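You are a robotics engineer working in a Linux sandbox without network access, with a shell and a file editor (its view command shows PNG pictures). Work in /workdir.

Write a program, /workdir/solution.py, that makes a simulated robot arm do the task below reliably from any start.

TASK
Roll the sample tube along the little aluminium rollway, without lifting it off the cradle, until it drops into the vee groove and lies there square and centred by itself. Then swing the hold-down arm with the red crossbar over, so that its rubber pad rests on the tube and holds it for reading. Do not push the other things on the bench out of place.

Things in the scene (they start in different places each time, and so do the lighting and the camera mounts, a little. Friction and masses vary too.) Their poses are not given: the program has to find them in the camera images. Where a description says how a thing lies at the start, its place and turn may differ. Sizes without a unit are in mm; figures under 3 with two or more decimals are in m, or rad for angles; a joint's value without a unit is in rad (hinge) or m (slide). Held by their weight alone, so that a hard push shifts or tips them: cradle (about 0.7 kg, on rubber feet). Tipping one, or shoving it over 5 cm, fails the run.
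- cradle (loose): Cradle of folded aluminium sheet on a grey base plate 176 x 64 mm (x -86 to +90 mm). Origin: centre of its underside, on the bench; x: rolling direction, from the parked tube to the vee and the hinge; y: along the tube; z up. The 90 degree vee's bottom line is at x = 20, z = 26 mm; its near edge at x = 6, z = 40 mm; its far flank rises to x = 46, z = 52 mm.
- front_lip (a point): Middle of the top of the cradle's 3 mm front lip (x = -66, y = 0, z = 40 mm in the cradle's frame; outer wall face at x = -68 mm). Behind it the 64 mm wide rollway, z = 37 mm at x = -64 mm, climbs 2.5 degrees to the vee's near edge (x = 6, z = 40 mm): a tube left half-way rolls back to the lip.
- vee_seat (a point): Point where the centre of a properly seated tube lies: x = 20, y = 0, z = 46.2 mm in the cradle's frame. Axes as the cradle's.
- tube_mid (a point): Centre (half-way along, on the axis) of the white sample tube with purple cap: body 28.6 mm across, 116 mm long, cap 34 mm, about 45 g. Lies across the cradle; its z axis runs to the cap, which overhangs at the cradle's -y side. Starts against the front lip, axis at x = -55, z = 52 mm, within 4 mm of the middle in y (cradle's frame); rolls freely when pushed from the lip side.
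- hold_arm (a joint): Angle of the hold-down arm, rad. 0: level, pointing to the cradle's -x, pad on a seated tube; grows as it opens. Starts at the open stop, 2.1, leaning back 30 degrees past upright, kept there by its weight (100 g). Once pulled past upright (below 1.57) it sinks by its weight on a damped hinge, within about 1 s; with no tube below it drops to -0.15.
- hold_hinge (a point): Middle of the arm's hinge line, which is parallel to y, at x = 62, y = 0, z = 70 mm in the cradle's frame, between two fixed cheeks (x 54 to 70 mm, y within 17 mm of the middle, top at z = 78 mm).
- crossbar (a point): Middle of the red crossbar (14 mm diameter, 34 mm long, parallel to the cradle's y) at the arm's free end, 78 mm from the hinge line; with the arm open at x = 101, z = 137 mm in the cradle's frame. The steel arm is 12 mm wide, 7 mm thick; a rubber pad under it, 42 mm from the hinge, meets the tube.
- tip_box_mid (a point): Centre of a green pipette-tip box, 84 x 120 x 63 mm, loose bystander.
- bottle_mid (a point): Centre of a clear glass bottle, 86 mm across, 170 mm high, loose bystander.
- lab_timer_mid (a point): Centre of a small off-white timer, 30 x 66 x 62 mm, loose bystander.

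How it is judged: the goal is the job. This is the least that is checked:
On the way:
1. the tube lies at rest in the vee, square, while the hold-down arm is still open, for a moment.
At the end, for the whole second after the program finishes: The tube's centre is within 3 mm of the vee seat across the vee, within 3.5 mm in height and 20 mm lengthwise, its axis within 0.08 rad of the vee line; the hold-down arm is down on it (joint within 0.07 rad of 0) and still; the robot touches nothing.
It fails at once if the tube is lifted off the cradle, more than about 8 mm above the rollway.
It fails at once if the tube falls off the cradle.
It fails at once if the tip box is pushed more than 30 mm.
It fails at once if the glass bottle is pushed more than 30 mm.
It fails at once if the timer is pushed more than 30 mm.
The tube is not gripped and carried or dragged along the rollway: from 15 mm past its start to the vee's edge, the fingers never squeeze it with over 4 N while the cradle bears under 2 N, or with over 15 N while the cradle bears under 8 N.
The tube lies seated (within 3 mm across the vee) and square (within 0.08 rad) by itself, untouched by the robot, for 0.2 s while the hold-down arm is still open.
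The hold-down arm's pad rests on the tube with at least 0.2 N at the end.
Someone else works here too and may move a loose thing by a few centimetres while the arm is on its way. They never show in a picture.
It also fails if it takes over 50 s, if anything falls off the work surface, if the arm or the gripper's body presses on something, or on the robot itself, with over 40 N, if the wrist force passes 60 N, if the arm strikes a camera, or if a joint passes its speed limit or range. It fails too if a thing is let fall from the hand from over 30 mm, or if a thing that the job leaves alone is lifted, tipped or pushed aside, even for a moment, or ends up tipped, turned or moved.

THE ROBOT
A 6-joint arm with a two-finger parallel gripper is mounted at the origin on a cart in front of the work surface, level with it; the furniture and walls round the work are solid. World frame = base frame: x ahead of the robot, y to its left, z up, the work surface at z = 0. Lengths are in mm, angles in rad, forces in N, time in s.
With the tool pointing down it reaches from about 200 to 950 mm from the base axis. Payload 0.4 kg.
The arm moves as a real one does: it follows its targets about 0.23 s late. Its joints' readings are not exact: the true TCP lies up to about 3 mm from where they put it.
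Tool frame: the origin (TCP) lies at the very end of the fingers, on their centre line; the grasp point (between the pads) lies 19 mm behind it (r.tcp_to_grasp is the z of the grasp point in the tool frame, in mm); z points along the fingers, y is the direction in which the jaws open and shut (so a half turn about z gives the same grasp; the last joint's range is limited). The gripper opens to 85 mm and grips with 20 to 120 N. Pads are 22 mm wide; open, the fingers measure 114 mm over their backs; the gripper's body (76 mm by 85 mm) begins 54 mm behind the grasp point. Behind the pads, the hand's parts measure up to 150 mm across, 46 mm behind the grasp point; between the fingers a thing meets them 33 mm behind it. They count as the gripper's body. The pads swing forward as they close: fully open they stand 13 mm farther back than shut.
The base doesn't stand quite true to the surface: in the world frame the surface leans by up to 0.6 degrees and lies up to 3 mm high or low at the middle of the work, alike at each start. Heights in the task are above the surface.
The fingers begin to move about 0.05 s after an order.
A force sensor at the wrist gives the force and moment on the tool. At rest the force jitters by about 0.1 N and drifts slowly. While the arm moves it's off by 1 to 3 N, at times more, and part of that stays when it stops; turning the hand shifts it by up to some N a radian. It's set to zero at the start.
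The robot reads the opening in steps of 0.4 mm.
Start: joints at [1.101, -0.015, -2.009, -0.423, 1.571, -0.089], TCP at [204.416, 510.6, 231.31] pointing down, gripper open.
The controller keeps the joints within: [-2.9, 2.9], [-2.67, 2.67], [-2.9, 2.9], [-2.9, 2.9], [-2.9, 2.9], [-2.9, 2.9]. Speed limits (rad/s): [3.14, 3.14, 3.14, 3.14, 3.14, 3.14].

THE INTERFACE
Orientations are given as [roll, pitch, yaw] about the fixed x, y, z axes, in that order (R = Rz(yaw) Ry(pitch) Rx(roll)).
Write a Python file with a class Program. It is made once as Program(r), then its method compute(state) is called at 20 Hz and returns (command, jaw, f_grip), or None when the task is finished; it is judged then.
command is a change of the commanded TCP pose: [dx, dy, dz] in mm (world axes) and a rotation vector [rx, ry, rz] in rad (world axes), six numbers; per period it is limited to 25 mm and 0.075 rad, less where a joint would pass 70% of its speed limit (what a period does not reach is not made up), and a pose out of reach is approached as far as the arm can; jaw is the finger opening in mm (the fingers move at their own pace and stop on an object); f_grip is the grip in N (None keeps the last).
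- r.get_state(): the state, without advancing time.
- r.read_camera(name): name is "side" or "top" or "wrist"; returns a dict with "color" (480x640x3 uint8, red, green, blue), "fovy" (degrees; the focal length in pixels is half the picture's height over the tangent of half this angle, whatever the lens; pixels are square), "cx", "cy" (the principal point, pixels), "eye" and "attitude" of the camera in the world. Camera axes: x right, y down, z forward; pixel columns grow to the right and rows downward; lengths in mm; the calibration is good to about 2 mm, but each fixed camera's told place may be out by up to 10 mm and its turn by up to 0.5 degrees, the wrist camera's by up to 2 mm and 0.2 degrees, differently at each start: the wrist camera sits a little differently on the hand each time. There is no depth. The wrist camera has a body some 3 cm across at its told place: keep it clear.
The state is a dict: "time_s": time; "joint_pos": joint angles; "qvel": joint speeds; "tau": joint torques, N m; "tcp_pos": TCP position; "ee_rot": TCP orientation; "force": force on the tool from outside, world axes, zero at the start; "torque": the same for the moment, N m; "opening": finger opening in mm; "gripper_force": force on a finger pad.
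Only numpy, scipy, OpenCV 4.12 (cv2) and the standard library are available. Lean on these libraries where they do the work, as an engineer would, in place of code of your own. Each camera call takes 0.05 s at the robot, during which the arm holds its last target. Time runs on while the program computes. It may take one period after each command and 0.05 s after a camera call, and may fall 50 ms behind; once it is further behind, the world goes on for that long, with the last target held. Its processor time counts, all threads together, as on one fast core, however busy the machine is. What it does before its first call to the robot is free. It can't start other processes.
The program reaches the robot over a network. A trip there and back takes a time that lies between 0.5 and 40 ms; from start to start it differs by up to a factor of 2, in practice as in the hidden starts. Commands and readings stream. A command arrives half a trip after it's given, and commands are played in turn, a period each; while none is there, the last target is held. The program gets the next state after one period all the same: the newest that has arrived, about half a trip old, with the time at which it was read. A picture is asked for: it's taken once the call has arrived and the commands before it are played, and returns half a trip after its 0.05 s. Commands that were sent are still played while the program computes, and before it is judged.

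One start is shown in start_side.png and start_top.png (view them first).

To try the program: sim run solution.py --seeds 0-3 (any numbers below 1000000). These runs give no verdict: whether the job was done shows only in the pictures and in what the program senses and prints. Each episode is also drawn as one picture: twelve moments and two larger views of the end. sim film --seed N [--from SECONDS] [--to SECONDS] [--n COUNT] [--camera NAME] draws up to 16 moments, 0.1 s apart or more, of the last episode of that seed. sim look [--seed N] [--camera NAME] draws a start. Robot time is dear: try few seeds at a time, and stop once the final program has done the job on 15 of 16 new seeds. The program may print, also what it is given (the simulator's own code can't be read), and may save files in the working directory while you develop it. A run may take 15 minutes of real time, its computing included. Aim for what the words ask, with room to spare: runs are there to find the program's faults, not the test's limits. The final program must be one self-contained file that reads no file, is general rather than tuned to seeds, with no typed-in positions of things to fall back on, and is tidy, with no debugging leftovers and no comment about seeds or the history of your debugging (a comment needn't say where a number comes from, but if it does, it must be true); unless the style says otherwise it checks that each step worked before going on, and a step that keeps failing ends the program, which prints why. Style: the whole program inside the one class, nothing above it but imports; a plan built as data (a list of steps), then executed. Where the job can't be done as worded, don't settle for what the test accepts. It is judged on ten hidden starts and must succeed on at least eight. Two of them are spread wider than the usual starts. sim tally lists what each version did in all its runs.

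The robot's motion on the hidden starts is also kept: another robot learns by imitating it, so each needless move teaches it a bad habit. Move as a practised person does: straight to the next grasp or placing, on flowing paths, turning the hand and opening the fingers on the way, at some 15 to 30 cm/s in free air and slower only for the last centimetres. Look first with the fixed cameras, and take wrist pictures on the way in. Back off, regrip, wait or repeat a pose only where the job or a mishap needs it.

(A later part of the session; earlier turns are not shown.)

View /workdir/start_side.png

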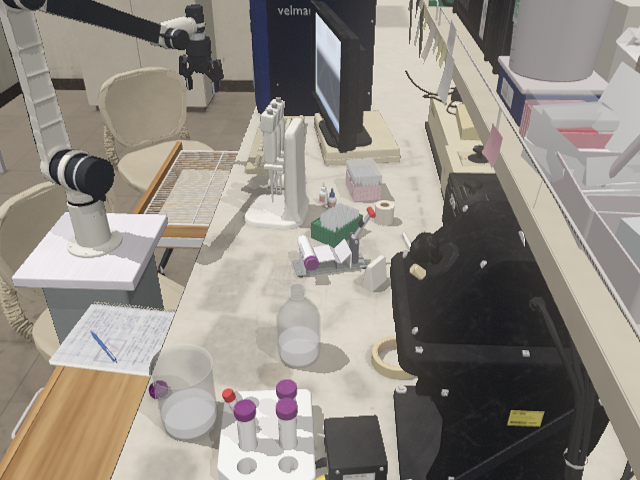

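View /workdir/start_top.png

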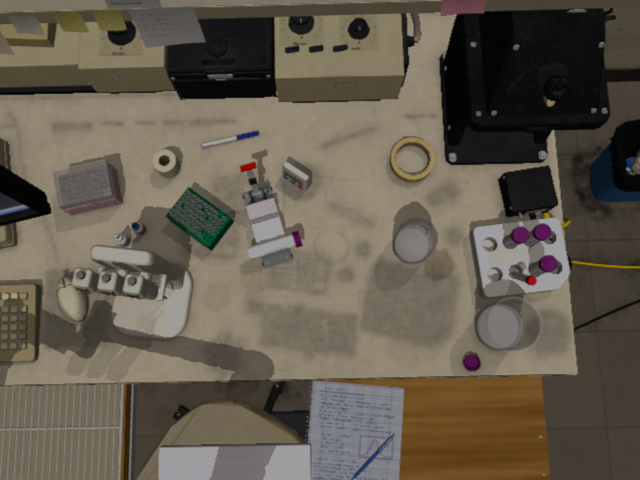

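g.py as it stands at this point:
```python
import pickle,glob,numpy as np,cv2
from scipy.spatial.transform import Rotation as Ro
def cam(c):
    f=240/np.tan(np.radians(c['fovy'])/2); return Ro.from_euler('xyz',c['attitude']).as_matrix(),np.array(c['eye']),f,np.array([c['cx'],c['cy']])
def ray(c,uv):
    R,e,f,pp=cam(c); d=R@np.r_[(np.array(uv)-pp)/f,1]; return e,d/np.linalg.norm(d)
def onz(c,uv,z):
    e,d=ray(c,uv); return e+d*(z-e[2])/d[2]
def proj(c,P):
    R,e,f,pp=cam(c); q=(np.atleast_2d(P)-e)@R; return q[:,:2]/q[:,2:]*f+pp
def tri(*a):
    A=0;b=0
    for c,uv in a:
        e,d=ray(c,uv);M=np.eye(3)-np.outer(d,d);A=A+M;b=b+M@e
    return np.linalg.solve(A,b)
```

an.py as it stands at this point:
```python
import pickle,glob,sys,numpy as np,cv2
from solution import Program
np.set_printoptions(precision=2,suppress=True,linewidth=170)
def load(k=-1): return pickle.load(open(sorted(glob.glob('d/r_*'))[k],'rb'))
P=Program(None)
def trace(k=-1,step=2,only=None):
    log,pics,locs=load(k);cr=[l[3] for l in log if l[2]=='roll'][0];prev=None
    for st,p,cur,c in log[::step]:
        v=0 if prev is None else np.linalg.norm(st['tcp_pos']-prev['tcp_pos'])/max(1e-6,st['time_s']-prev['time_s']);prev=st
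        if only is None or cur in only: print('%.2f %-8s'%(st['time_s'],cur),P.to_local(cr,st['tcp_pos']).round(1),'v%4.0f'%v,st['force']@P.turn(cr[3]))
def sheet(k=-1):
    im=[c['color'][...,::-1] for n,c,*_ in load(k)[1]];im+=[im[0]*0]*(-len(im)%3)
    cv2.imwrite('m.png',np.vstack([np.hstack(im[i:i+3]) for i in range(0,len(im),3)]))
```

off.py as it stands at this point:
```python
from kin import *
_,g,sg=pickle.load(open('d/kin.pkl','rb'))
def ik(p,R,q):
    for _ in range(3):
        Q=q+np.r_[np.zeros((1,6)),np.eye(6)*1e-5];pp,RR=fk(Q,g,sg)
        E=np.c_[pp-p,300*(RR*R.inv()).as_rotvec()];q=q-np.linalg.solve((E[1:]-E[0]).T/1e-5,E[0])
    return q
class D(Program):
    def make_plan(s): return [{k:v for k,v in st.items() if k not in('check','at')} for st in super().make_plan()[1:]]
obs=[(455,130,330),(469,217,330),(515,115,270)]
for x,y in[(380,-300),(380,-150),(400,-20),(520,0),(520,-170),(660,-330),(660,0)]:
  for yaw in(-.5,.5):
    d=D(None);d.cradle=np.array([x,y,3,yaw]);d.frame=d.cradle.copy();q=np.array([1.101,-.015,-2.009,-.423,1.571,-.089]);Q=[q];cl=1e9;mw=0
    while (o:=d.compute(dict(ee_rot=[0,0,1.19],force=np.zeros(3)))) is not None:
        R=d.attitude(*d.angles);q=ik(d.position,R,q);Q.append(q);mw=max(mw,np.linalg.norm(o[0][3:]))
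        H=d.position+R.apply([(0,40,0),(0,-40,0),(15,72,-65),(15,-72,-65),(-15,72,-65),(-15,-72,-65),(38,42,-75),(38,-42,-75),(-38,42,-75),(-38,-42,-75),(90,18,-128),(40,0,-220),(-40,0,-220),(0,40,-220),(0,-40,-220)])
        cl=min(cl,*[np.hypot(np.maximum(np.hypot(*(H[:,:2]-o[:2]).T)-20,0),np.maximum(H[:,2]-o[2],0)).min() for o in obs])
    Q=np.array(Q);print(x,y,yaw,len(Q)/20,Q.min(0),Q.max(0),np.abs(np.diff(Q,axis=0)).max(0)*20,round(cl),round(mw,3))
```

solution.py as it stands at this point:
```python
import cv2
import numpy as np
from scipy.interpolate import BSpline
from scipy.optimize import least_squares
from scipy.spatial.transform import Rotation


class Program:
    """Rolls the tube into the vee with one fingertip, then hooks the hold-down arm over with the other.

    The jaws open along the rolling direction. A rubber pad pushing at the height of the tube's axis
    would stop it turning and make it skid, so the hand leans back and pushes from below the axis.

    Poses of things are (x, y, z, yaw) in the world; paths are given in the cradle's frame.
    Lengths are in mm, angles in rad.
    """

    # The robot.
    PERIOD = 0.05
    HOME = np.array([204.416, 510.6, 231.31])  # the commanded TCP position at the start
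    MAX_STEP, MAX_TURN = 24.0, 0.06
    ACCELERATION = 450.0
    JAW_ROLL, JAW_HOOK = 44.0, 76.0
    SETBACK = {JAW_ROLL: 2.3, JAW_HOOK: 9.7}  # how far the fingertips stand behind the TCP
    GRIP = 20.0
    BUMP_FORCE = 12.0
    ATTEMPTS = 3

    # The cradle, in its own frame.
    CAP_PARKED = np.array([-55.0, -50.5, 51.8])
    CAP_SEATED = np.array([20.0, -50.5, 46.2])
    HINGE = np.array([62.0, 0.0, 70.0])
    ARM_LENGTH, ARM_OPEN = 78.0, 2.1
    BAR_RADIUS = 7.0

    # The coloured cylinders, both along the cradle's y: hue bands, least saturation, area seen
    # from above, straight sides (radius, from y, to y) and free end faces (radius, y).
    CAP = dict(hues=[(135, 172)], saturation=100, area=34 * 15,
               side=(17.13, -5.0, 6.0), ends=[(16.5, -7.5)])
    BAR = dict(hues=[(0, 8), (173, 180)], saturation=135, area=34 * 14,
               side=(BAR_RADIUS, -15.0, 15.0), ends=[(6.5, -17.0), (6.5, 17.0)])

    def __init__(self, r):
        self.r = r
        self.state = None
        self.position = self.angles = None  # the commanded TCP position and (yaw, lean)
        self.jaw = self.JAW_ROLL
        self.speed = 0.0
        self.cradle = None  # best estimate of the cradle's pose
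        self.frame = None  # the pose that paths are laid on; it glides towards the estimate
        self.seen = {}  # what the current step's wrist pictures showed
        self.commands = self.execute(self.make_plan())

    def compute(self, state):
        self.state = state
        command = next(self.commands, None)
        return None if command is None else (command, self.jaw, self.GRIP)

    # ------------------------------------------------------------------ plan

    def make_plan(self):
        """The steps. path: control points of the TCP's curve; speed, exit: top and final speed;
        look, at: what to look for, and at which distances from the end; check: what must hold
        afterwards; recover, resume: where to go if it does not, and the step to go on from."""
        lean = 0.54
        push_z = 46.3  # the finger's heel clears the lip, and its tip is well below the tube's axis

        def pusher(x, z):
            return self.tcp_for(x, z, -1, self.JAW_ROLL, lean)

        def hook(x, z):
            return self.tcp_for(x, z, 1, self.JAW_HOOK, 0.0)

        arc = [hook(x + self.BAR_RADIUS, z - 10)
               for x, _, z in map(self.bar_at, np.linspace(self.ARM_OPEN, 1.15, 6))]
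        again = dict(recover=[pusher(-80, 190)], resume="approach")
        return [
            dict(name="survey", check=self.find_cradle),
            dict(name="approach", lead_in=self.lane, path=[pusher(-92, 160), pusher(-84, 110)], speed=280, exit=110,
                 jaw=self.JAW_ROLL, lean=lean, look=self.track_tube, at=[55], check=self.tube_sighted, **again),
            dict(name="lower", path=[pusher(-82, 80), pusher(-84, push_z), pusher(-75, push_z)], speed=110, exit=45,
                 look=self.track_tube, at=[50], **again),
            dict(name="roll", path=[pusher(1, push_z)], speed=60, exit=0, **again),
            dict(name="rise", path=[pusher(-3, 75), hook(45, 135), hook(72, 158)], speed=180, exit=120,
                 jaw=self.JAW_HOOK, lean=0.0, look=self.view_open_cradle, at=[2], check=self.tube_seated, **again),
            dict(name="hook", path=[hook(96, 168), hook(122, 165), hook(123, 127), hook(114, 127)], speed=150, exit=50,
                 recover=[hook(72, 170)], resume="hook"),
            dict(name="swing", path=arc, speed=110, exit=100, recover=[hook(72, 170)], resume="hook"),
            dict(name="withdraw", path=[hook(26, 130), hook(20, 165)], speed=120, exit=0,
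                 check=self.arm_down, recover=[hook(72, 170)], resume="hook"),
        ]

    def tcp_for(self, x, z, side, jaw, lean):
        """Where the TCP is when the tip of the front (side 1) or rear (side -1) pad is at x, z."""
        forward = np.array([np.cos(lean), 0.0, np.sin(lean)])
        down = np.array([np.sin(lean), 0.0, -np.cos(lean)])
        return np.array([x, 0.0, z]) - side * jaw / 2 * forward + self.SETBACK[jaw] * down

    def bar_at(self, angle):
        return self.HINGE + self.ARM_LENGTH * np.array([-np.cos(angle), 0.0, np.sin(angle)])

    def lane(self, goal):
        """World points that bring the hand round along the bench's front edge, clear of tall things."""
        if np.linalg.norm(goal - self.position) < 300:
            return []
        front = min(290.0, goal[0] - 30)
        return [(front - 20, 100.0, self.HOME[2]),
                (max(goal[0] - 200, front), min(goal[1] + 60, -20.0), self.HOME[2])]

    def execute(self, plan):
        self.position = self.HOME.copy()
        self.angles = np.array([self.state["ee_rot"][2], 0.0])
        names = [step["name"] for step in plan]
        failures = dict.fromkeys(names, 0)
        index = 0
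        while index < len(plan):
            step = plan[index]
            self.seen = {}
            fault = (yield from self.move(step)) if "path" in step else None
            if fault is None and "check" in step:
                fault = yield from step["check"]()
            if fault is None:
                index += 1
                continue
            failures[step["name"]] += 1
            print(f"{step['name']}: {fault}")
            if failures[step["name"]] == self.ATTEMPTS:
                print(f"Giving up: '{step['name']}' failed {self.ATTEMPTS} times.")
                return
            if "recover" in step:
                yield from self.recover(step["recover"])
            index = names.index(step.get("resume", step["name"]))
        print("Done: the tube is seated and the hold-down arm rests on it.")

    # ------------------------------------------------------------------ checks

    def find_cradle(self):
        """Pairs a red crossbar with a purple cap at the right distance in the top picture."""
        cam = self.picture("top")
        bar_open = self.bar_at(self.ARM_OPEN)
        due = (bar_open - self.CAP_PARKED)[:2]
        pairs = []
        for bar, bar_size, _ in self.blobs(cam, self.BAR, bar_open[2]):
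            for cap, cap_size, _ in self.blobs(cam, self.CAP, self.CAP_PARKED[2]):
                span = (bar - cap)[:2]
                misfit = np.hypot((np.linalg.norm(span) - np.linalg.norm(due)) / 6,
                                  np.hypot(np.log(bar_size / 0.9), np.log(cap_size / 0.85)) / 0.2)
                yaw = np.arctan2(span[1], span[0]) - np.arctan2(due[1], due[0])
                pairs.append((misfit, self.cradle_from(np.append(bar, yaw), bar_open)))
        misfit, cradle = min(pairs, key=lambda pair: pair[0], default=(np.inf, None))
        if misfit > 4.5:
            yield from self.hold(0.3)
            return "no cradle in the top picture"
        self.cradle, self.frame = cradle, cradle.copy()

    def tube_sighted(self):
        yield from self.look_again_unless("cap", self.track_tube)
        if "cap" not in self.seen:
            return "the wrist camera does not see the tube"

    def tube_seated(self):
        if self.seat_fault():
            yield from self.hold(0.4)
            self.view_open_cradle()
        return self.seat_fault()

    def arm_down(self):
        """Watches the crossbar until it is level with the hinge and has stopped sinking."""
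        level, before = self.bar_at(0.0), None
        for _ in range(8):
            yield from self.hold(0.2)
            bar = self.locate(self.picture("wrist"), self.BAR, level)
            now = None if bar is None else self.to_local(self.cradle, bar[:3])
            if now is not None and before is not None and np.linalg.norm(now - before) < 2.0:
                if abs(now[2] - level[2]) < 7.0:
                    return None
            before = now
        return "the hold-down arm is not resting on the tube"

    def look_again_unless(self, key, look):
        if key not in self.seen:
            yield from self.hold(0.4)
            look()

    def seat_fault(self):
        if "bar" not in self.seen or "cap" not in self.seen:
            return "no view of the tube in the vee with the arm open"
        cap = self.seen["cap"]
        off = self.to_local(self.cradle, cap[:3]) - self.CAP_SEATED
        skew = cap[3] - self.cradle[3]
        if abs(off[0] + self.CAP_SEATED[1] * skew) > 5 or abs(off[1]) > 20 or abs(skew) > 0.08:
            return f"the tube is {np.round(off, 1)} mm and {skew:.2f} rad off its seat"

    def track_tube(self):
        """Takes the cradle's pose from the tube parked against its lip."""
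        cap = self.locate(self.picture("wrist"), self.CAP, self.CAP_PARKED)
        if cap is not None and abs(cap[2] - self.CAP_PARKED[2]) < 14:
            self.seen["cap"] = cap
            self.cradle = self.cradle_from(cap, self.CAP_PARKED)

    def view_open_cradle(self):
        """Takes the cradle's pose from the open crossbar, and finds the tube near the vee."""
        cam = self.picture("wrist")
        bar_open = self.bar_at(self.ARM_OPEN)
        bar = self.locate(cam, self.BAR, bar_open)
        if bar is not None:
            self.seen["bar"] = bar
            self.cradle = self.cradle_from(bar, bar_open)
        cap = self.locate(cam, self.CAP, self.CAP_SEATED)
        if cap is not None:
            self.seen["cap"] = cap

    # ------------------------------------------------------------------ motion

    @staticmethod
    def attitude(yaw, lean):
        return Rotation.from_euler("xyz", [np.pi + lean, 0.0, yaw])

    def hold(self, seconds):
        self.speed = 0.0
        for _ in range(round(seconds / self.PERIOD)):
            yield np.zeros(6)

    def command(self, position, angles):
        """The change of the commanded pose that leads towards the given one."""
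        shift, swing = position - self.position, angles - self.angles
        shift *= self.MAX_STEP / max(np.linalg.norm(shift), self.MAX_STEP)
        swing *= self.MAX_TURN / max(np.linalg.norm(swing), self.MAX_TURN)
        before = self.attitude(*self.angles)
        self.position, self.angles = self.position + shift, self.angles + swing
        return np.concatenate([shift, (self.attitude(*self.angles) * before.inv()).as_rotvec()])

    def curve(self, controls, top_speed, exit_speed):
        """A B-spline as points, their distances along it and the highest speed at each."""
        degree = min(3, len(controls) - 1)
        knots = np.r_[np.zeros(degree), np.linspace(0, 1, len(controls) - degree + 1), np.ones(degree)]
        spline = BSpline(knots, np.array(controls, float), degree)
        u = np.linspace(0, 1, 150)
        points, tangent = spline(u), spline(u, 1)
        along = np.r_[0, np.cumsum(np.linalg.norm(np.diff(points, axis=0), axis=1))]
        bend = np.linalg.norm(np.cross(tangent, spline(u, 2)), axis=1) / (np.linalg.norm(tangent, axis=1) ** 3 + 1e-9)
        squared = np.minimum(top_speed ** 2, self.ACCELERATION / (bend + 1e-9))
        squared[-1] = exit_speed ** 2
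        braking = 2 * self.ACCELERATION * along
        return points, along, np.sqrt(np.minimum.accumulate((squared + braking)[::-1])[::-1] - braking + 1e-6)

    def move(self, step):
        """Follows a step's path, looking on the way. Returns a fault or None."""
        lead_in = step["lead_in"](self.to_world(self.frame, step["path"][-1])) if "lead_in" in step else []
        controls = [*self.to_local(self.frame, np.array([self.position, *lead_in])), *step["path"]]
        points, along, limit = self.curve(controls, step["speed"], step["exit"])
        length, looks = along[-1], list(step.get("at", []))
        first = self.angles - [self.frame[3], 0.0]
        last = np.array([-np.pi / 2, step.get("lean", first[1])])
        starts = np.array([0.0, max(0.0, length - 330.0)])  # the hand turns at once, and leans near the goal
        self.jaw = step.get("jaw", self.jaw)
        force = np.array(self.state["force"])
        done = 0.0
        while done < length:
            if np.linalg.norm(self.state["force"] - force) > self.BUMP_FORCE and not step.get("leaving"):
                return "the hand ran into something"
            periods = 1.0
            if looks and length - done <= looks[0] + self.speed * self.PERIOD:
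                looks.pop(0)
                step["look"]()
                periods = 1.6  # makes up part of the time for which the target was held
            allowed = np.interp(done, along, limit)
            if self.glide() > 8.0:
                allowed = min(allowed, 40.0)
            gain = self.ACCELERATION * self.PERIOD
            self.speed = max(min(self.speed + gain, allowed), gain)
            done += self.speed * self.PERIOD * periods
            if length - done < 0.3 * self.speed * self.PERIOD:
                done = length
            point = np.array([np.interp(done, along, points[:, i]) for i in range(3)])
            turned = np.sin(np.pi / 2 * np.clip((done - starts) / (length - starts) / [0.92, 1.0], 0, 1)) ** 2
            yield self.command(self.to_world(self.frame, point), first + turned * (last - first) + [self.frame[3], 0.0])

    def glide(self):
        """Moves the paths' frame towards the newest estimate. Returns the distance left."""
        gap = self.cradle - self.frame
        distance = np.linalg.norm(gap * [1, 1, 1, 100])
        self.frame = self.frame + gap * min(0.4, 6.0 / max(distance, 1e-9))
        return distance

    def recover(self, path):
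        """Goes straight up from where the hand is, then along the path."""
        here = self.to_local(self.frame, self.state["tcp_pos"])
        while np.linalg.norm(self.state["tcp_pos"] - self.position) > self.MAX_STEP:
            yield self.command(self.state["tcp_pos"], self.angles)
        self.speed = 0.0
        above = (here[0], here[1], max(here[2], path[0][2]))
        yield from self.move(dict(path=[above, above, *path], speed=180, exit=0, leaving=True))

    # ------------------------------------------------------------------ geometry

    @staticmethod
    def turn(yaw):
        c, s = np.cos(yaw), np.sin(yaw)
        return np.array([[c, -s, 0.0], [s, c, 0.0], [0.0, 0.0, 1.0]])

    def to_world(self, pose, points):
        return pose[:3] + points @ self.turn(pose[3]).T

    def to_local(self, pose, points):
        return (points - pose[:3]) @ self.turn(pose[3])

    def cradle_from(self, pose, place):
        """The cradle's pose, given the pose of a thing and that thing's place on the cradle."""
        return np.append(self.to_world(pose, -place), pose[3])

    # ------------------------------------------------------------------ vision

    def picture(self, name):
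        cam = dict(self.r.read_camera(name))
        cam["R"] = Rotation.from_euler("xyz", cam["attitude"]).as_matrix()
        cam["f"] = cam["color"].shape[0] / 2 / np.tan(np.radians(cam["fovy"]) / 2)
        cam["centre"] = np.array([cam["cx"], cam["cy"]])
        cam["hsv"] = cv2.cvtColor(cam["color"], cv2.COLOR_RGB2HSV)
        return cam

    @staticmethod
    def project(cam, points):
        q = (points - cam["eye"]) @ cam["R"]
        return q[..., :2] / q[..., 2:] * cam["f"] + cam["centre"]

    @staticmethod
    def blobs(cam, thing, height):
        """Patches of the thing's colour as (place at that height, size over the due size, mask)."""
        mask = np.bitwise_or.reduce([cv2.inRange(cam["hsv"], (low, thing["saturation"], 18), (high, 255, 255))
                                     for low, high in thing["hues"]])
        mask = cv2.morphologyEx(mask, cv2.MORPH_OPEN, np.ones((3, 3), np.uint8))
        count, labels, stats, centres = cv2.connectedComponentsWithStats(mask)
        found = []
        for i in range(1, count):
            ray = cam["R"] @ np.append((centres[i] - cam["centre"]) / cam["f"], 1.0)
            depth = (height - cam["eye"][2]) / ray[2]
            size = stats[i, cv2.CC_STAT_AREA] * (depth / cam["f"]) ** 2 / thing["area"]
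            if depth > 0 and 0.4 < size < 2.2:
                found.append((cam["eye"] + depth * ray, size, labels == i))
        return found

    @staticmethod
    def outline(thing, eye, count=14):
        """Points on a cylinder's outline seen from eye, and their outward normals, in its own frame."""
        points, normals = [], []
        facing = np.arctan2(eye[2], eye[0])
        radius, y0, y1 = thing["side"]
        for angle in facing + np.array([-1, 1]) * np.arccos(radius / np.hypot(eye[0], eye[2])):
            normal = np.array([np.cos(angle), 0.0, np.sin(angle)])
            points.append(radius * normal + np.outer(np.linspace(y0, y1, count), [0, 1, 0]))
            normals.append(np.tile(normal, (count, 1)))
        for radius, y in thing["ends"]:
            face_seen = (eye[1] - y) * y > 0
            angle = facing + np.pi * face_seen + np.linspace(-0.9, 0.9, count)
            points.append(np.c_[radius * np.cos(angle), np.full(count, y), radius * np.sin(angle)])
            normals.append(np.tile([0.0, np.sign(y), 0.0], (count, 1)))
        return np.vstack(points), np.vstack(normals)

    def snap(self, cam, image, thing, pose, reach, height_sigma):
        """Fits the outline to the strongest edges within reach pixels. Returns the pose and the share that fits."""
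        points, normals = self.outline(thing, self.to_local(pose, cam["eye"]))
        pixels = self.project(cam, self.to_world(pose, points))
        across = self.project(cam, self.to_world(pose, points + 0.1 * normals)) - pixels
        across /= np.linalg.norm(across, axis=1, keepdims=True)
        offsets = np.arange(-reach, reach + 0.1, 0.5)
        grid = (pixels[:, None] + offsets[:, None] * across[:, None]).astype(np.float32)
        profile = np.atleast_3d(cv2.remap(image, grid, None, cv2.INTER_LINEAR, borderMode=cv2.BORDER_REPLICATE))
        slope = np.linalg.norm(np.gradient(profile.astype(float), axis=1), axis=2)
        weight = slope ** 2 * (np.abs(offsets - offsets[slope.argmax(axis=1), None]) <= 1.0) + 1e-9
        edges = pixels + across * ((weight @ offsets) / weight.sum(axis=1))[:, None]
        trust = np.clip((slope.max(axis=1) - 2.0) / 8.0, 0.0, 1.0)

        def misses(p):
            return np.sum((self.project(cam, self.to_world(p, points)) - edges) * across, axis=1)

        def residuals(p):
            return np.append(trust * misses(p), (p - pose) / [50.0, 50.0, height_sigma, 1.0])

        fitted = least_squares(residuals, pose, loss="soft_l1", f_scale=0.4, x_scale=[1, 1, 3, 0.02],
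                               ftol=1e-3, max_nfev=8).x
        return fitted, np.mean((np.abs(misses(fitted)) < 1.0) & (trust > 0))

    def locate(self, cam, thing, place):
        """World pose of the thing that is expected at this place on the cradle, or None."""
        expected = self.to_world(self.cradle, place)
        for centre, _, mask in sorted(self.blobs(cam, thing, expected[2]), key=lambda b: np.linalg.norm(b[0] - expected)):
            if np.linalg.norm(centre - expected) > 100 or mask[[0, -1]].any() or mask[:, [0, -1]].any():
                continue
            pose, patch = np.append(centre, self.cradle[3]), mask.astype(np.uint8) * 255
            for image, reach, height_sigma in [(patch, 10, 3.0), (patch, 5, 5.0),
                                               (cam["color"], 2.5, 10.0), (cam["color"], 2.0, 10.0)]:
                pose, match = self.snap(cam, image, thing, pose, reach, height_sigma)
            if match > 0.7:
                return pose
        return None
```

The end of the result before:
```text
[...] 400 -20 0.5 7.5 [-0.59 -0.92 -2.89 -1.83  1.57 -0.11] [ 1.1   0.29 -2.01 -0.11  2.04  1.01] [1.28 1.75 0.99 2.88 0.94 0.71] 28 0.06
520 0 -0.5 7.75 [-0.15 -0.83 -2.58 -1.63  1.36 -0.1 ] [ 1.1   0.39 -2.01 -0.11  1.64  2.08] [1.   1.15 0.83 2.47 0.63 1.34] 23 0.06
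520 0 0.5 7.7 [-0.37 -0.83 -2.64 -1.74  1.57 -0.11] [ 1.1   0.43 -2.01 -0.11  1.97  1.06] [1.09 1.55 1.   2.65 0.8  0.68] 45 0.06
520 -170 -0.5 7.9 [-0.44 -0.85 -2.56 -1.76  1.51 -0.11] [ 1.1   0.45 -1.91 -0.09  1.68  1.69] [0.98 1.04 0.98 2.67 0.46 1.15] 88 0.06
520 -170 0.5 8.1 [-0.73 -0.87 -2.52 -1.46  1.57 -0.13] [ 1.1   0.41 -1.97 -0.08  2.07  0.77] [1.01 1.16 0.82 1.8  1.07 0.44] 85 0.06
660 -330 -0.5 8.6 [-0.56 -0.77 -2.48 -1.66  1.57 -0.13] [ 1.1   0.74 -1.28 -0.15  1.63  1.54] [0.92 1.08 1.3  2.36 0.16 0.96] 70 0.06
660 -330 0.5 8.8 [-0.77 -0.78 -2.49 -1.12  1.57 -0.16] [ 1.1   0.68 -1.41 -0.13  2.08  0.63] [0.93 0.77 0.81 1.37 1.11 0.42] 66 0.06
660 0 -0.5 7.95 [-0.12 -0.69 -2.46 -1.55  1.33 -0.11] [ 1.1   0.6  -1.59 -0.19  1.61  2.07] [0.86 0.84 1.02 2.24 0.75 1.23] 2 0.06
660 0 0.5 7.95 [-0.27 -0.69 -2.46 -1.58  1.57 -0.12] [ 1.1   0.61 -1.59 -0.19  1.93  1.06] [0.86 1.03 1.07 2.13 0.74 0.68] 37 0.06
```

```bash
cd /workdir; for s in $(seq 40 69); do p=$(sim look --seed $s --camera top | awk '{print $2}'); mv $p L/top_$s.png; done
cat > t5.py <<'E'
from g import *
from solution import Program
np.set_printoptions(precision=0,suppress=True,linewidth=150)
d=pickle.load(open(glob.glob('d/probe*')[0],'rb'))
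class R:
    def read_camera(s,n): return s.c
r=R();P=Program(r);sift=cv2.SIFT_create();cl=cv2.createCLAHE(3)
G=lambda im:cl.apply(cv2.cvtColor(im,cv2.COLOR_RGB2GRAY))
k0,d0=sift.detectAndCompute(G(d['top']['color']),None);out=[];acc=[]
for s in range(10,70):
    im=cv2.imread(f'L/top_{s}.png')[...,::-1].copy();k,dd=sift.detectAndCompute(G(im),None)
    m=[a for a,b in cv2.BFMatcher().knnMatch(dd,d0,k=2) if a.distance<.75*b.distance]
    H,_=cv2.findHomography(np.float32([k[a.queryIdx].pt for a in m]),np.float32([k0[a.trainIdx].pt for a in m]),cv2.RANSAC,2)
    r.c=dict(d['top']);r.c['color']=cv2.warpPerspective(im,H,(640,480));acc.append(r.c['color'])
    P.cradle=None;list(P.find_cradle());c=P.cradle
    if c is None: print(s,'none');continue
    w=P.to_world(c,np.array([-175,0,240.]));out.append([s,*(c[:2]+[6,0]),np.degrees(c[3]),np.hypot(*c[:2]),*w[:2]])
o=np.array(out);print(o[np.argsort(o[:,-1])]);print(o.min(0),o.max(0))
cv2.imwrite('m.png',cv2.resize(np.hstack([np.median(acc,0),np.std(np.array(acc)/np.mean(acc,(1,2))[:,None,None],0)*800]).clip(0,255).astype(np.uint8)[...,::-1],None,fx=1.5,fy=1.5))
E
python3 t5.py
```

View /workdir/m.png

```text
[[  60.  423. -348.   23.  544.  257. -418.]
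 [  54.  433. -331.    5.  540.  253. -346.]
 [  51.  505. -358.   -5.  614.  325. -343.]
 [  67.  412. -290.   15.  499.  237. -335.]
 [  31.  508. -256.   14.  563.  332. -299.]
 [  32.  534. -225.   23.  574.  367. -293.]
 [  42.  451. -247.    8.  509.  272. -273.]
 [  19.  560. -259.    1.  612.  379. -263.]
 [  11.  428. -239.    4.  485.  247. -252.]
 [  13.  582. -216.   11.  615.  404. -249.]
 [  16.  521. -258.   -5.  577.  341. -243.]
 [  34.  564. -211.   10.  597.  386. -241.]
 [  17.  491. -256.   -5.  548.  310. -240.]
 [  40.  496. -242.   -2.  546.  315. -235.]
 [  43.  457. -182.   17.  487.  284. -233.]
 [  56.  580. -198.   11.  607.  402. -232.]
 [  66.  521. -277.  -16.  585.  347. -229.]
 [  15.  443. -190.   12.  476.  265. -226.]
 [  12.  442. -197.    9.  479.  263. -224.]
 [  20.  512. -215.    3.  550.  331. -223.]
 [  50.  493. -154.   22.  511.  325. -219.]
 [  36.  532. -230.   -4.  574.  351. -217.]
 [  41.  528. -237.   -8.  573.  349. -213.]
 [  25.  517. -223.   -5.  558.  337. -209.]
 [  26.  476. -178.   10.  503.  298. -208.]
 [  38.  451. -184.    8.  481.  271. -208.]
 [  68.  547. -189.    6.  573.  367. -207.]
 [  24.  499. -229.   -9.  544.  320. -202.]
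 [  58.  611. -149.   16.  623.  437. -197.]
 [  14.  545. -142.   17.  557.  371. -193.]
 [  33.  474. -203.  -11.  510.  296. -171.]
 [  69.  493. -136.   11.  506.  315. -169.]
 [  63.  511. -165.   -2.  531.  330. -159.]
 [  62.  531. -180.  -10.  555.  353. -149.]
 [  22.  507. -128.    6.  517.  327. -146.]
 [  59.  557. -106.   13.  562.  381. -146.]
 [  21.  490. -149.   -1.  506.  309. -146.]
 [  45.  524. -154.   -3.  540.  343. -146.]
 [  28.  575. -110.   11.  580.  397. -144.]
 [  49.  612. -123.    7.  618.  432. -144.]
 [  35.  566. -177.  -12.  587.  388. -141.]
 [  65.  493. -167.  -13.  515.  316. -128.]
 [  48.  502.  -87.    8.  504.  323. -112.]
 [  46.  579. -113.   -1.  584.  398. -108.]
 [  44.  603. -133.   -8.  612.  424. -108.]
 [  57.  559. -120.   -6.  566.  379. -101.]
 [  27.  588.  -76.    4.  587.  407.  -87.]
 [  37.  523.  -55.   10.  519.  344.  -84.]
 [  53.  513.  -43.   13.  508.  336.  -83.]
 [  10.  543.  -96.   -8.  546.  364.  -71.]
 [  52.  499.  -99.  -13.  502.  322.  -59.]
 [  18.  545.  -88.  -19.  546.  374.  -31.]
 [  64.  564.  -52.   -7.  561.  384.  -31.]
 [  55.  519.  -64.  -13.  517.  342.  -24.]
 [  30.  493.  -79.  -18.  493.  321.  -24.]
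 [  29.  570.  -44.   -9.  566.  391.  -16.]
 [  47.  612.  -61.  -18.  609.  439.   -8.]
 [  23.  617.  -45.  -18.  613.  445.   11.]
 [  39.  619.  -38.  -17.  614.  445.   13.]
 [  61.  528.   29.    5.  522.  347.   14.]]
[  10.  412. -358.  -19.  476.  237. -418.] [ 69. 619.  29.  23. 623. 445.  14.]
```

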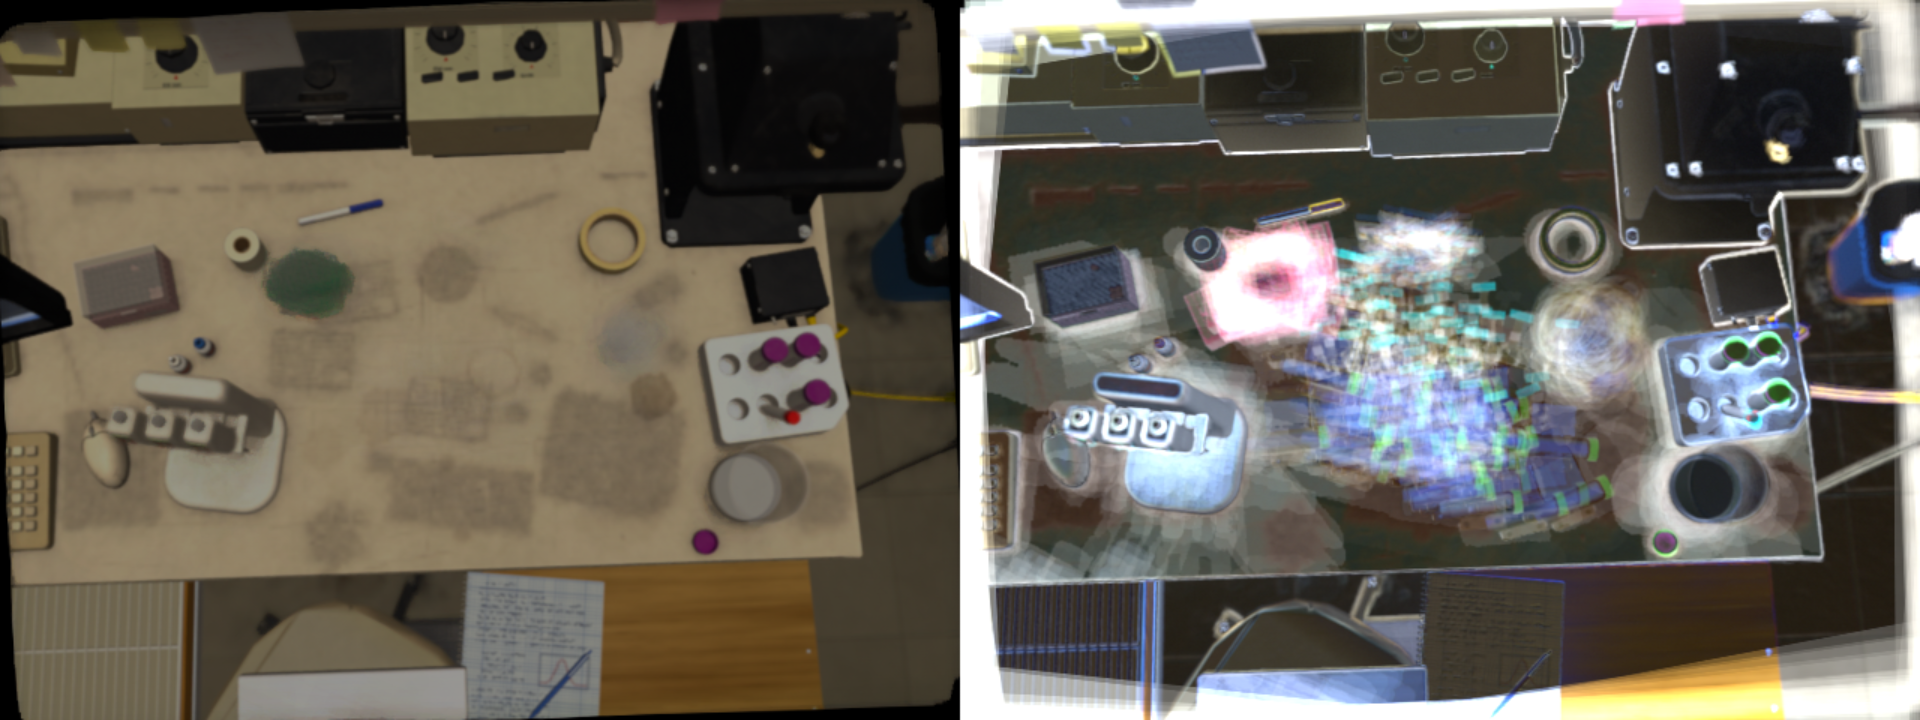

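```bash
cd /workdir; cat > ed.py <<'E'
s=open('solution.py').read()
def rep(a,b):
    global s
    assert s.count(a)==1,a
    s=s.replace(a,b)
def between(a,b,new):
    global s
    i=s.index(a);j=s.index(b,i);s=s[:i]+new+s[j:]
def save(): open('solution.py','w').write(s)
E
python3 - <<'E'
from ed import *
rep("MAX_STEP, MAX_TURN = 24.0, 0.06","MAX_STEP, MAX_TURN = 24.0, 0.072  # per period\n    TURN_RATE = 1.2")
between('''        points, along, limit = self.curve(''','''        force = np''','''        points, along, limit = self.curve(controls, step["speed"], step["exit"])
        length, looks = along[-1], list(step.get("at", []))
        first = self.angles - [self.frame[3], 0.0]
        last = np.array([-np.pi / 2, step.get("lean", first[1])])
        spans = np.array([(0.0, 0.92 * length), (max(0.0, length - 330.0), length)])  # of the turn and of the lean
        limit = np.minimum(limit, self.TURN_RATE * spans[0, 1] / (abs(last[0] - first[0]) + 1e-9))
        self.jaw = step.get("jaw", self.jaw)
''')
between('            turned = np.sin','            yield self.command(self.to_world','''            turned = np.array([np.interp(done, span, [0, 1]) for span in spans])
''')
rep("speed=180, exit=120,\n                 jaw=self.JAW_HOOK, lean=0.0,","speed=160, exit=130,\n                 jaw=self.JAW_HOOK, lean=0.17,")
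rep('''speed=150, exit=50,
                 recover''','''speed=150, exit=50,
                 lean=0.0, recover''')
save()
E
sed -i 's/for x,y in\[.*\]:/for x,y in[(380,-350),(420,-150),(460,0),(528,29),(520,-170),(560,-330),(630,-30)]:/; s/for yaw in(-.5,.5)/for yaw in(-.4,.45)/' off.py; python3 off.py | grep -v Done
cat solution.py hooks.py > dbg.py; cat >> dbg.py <<'E'
    def snapshot(s):
        s.picture('wrist')
    def drag(s):
        yield from s.hold(.8)
        f=s.state['force'].copy();p=s.position.copy();o=s.tcp_for(0,0,-1,44.,.54)
        for i in range(90):
            p=p-[0,0,.1]
            yield s.command(p,s.angles)
            if s.state['force'][2]-f[2]>1.3: break
        print('touch',(s.to_local(s.cradle,s.state['tcp_pos'])-o).round(2),s.state['opening'])
        p[2]+=.25
        for i in range(40):
            d=(s.state['force']-f)@s.turn(s.cradle[3])
            p=p+s.turn(s.cradle[3])@[0,.2,0]+[0,0,np.clip(.008*(d[2]-3),-.03,.1)]
            yield s.command(p,s.angles)
            if i%3==0: print('drag',d.round(2),round(-d[1]/max(d[2],.1),2))
        yield s.command(p+[0,0,5],s.angles)
    def make_plan(s):
        F=super().make_plan();p=F[:3];pu=lambda x,z:s.tcp_for(x,z,-1,44.,.54)
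        p[2]['path']=[pu(-82,80),pu(-80,50.5)];p[2]['exit']=0;p[2]['at']=[30]
        for i,z in enumerate([50.5,48.3,46.3]):
            p+=[dict(name='roll' if i==0 else f'r{i}',path=[pu(-16,z)],speed=60,exit=0,look=s.snapshot,at=[40,30,20,10,0.1]),
                dict(name=f'w{i}',check=lambda:s.hold(.2)),dict(name=f'x{i}',path=[pu(-15.5,z)],speed=10,exit=0,look=s.snapshot,at=[5]),
                dict(name=f'y{i}',path=[pu(-76,[48.3,46.3,46.3][i])],speed=60,exit=0),dict(name=f'v{i}',check=lambda:s.hold(.3))]
        p+=[F[3],dict(name='u',path=[pu(-30,46)],speed=50,exit=0,check=s.drag),dict(name='u2',path=[pu(1,47)],speed=50,exit=0)]+F[4:]
        return p
E
sim run dbg.py --seeds 11
python3 -c "
from an import *
log,pics,locs=load();im=[]
for n,c,st,cur,cr in pics:
    if cur in('roll','r1','r2','x0','x1','x2'):
        im.append(c['color'][30:450,280:560,::-1].copy());cv2.putText(im[-1],cur+' %.0f'%(P.to_local(cr,st['tcp_pos'])[0]-20),(2,14),0,.5,(0,0,255))
print(len(im));im+=[im[0]*0]*18
cv2.imwrite('m2.png',np.vstack([np.hstack(im[i:i+6]) for i in range(0,18,6)]))
im=[c['color'][...,::-1] for n,c,st,cur,cr in pics if cur in('approach','lower','rise','withdraw')];im+=[im[0]*0]*6
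cv2.imwrite('m.png',np.vstack([np.hstack(im[i:i+3]) for i in range(0,6,3)]))
"
```

View /workdir/m2.png

View /workdir/m.png

```text
380 -350 -0.4 8.4 [-1.05 -0.92 -2.65 -1.88  1.57 -0.09] [ 1.1   0.46 -2.01 -0.04  1.89  1.19] [1.17 1.09 0.65 1.72 0.37 0.83] 99 0.059
380 -350 0.45 8.6 [-1.19 -0.92 -2.53 -1.13  1.57 -0.14] [ 1.1   0.29 -2.01 -0.03  2.11  0.42] [1.08 0.78 0.49 0.77 0.61 0.38] 91 0.044
420 -150 -0.4 7.95 [-0.49 -1.03 -2.84 -2.2   1.57 -0.09] [ 1.1   0.44 -2.01 -0.12  1.69  1.53] [1.05 1.86 0.68 2.32 0.42 1.08] 102 0.063
420 -150 0.45 7.95 [-0.85 -0.92 -2.7  -1.56  1.57 -0.09] [ 1.1   0.26 -2.01 -0.07  2.09  0.79] [1.35 0.94 0.52 1.44 0.56 0.58] 90 0.051
460 0 -0.4 8.0 [-0.15 -1.03 -2.76 -2.05  1.34 -0.09] [ 1.1   0.43 -2.01 -0.19  1.65  1.98] [0.86 1.68 0.63 2.05 0.82 1.58] 58 0.063
460 0 0.45 7.65 [-0.4  -0.95 -2.77 -1.85  1.57 -0.09] [ 1.1   0.38 -2.01 -0.14  1.97  1.09] [1.3  1.44 0.63 2.23 0.43 1.06] 22 0.058
528 29 -0.4 8.05 [-0.11 -0.93 -2.66 -1.88  1.31 -0.09] [ 1.1   0.48 -2.   -0.14  1.66  2.04] [0.97 1.34 0.62 1.67 0.81 1.56] 5 0.063
528 29 0.45 7.75 [-0.29 -0.88 -2.61 -1.82  1.57 -0.09] [ 1.1   0.46 -2.   -0.13  1.91  1.14] [1.28 1.47 0.64 2.19 0.43 1.27] 25 0.055
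520 -170 -0.4 8.0 [-0.45 -0.89 -2.63 -1.97  1.57 -0.09] [ 1.1   0.51 -1.93 -0.09  1.7   1.57] [1.16 1.51 0.67 1.88 0.57 1.33] 96 0.064
520 -170 0.45 8.1 [-0.71 -0.87 -2.52 -1.5   1.57 -0.09] [ 1.1   0.42 -1.99 -0.08  2.06  0.81] [1.24 1.11 0.53 1.62 0.52 0.95] 86 0.048
560 -330 -0.4 8.5 [-0.73 -0.88 -2.52 -1.78  1.57 -0.09] [ 1.1   0.62 -1.62 -0.07  1.74  1.39] [1.   1.09 0.7  1.44 0.37 1.21] 93 0.056
560 -330 0.45 8.7 [-0.88 -0.88 -2.52 -1.21  1.57 -0.1 ] [ 1.1   0.54 -1.72 -0.06  2.09  0.61] [1.01 0.82 0.48 1.   0.57 0.81] 85 0.042
630 -30 -0.4 8.0 [-0.16 -0.72 -2.5  -1.77  1.38 -0.09] [ 1.1   0.6  -1.7  -0.18  1.65  1.9 ] [0.94 1.08 0.66 1.4  0.7  1.35] 29 0.064
630 -30 0.45 7.95 [-0.32 -0.72 -2.47 -1.62  1.57 -0.09] [ 1.1   0.57 -1.71 -0.17  1.94  1.06] [1.03 1.05 0.63 1.51 0.43 1.  ] 57 0.05
seed 11: ran (25.68 s)
  peaks (forces smoothed over 0.04 s; joint_speed as a share of its limit): {'wrist_N': 7.17, 'joint_speed': 0.45}
  printed:
    3.11 approach cap tcp [-92.  61. 199.] ('off', [12.2, 1.2, 4.5], 0.2, 'z', 56.3)
    3.92 lower cap tcp [-66.  -2. 118.] ('off', [-0.0, -0.1, -1.4], 0.2, 'z', 54.9)
    touch [-30.17   0.27  43.19] 44.16
    drag [-1.29  0.11  1.78] -0.06
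    drag [-1.65  0.18  3.01] -0.06
    drag [-2.2   0.07  3.19] -0.02
    drag [-2.85 -0.43  2.87] 0.15
    drag [-1.63 -0.97  1.42] 0.68
    drag [-0.42 -0.92  0.11] 8.55
    drag [-0.18 -1.41  0.74] 1.89
    drag [ 0.17 -1.73  1.34] 1.29
    drag [ 0.33 -2.03  1.7 ] 1.19
    drag [ 0.25 -2.22  2.61] 0.85
    drag [ 0.07 -2.79  3.1 ] 0.9
    drag [-0.02 -3.38  3.62] 0.94
    drag [ 0.11 -3.72  3.93] 0.95
    drag [-0.13 -4.23  4.3 ] 0.98
    20.88 rise bar tcp [ 19.  -1. 104.] None
    20.88 rise cap tcp [ 19.  -1. 104.] ('off', [0.8, -1.8, 2.3], -0.1, 'z', 51.6)
    21.39 rise bar tcp [ 34.   2. 145.] ('off', [5.4, 2.2, -4.3], 0.0, 'z', 136.1)
    21.39 rise cap tcp [ 28.  -1. 149.] ('off', [-4.7, -4.2, 6.0], 0.1, 'z', 51.0)
    23.81 withdraw bar tcp [-18.   0. 149.] None
    24.07 withdraw bar tcp [-18.   0. 154.] ('off', [-4.1, -0.2, -2.6], -0.0, 'z', 66.1)
    24.32 withdraw bar tcp [-18.   0. 155.] ('off', [-4.0, -0.2, -2.5], -0.1, 'z', 66.2)
    Done: the tube is seated and the hold-down arm rests on it.
    cradle [ 4.2848e+02 -2.3554e+02 -1.2400e+00  8.0000e-02]
seed 11 drawn, picture: /workdir/pics/film_6_11.png
1 run
18
```

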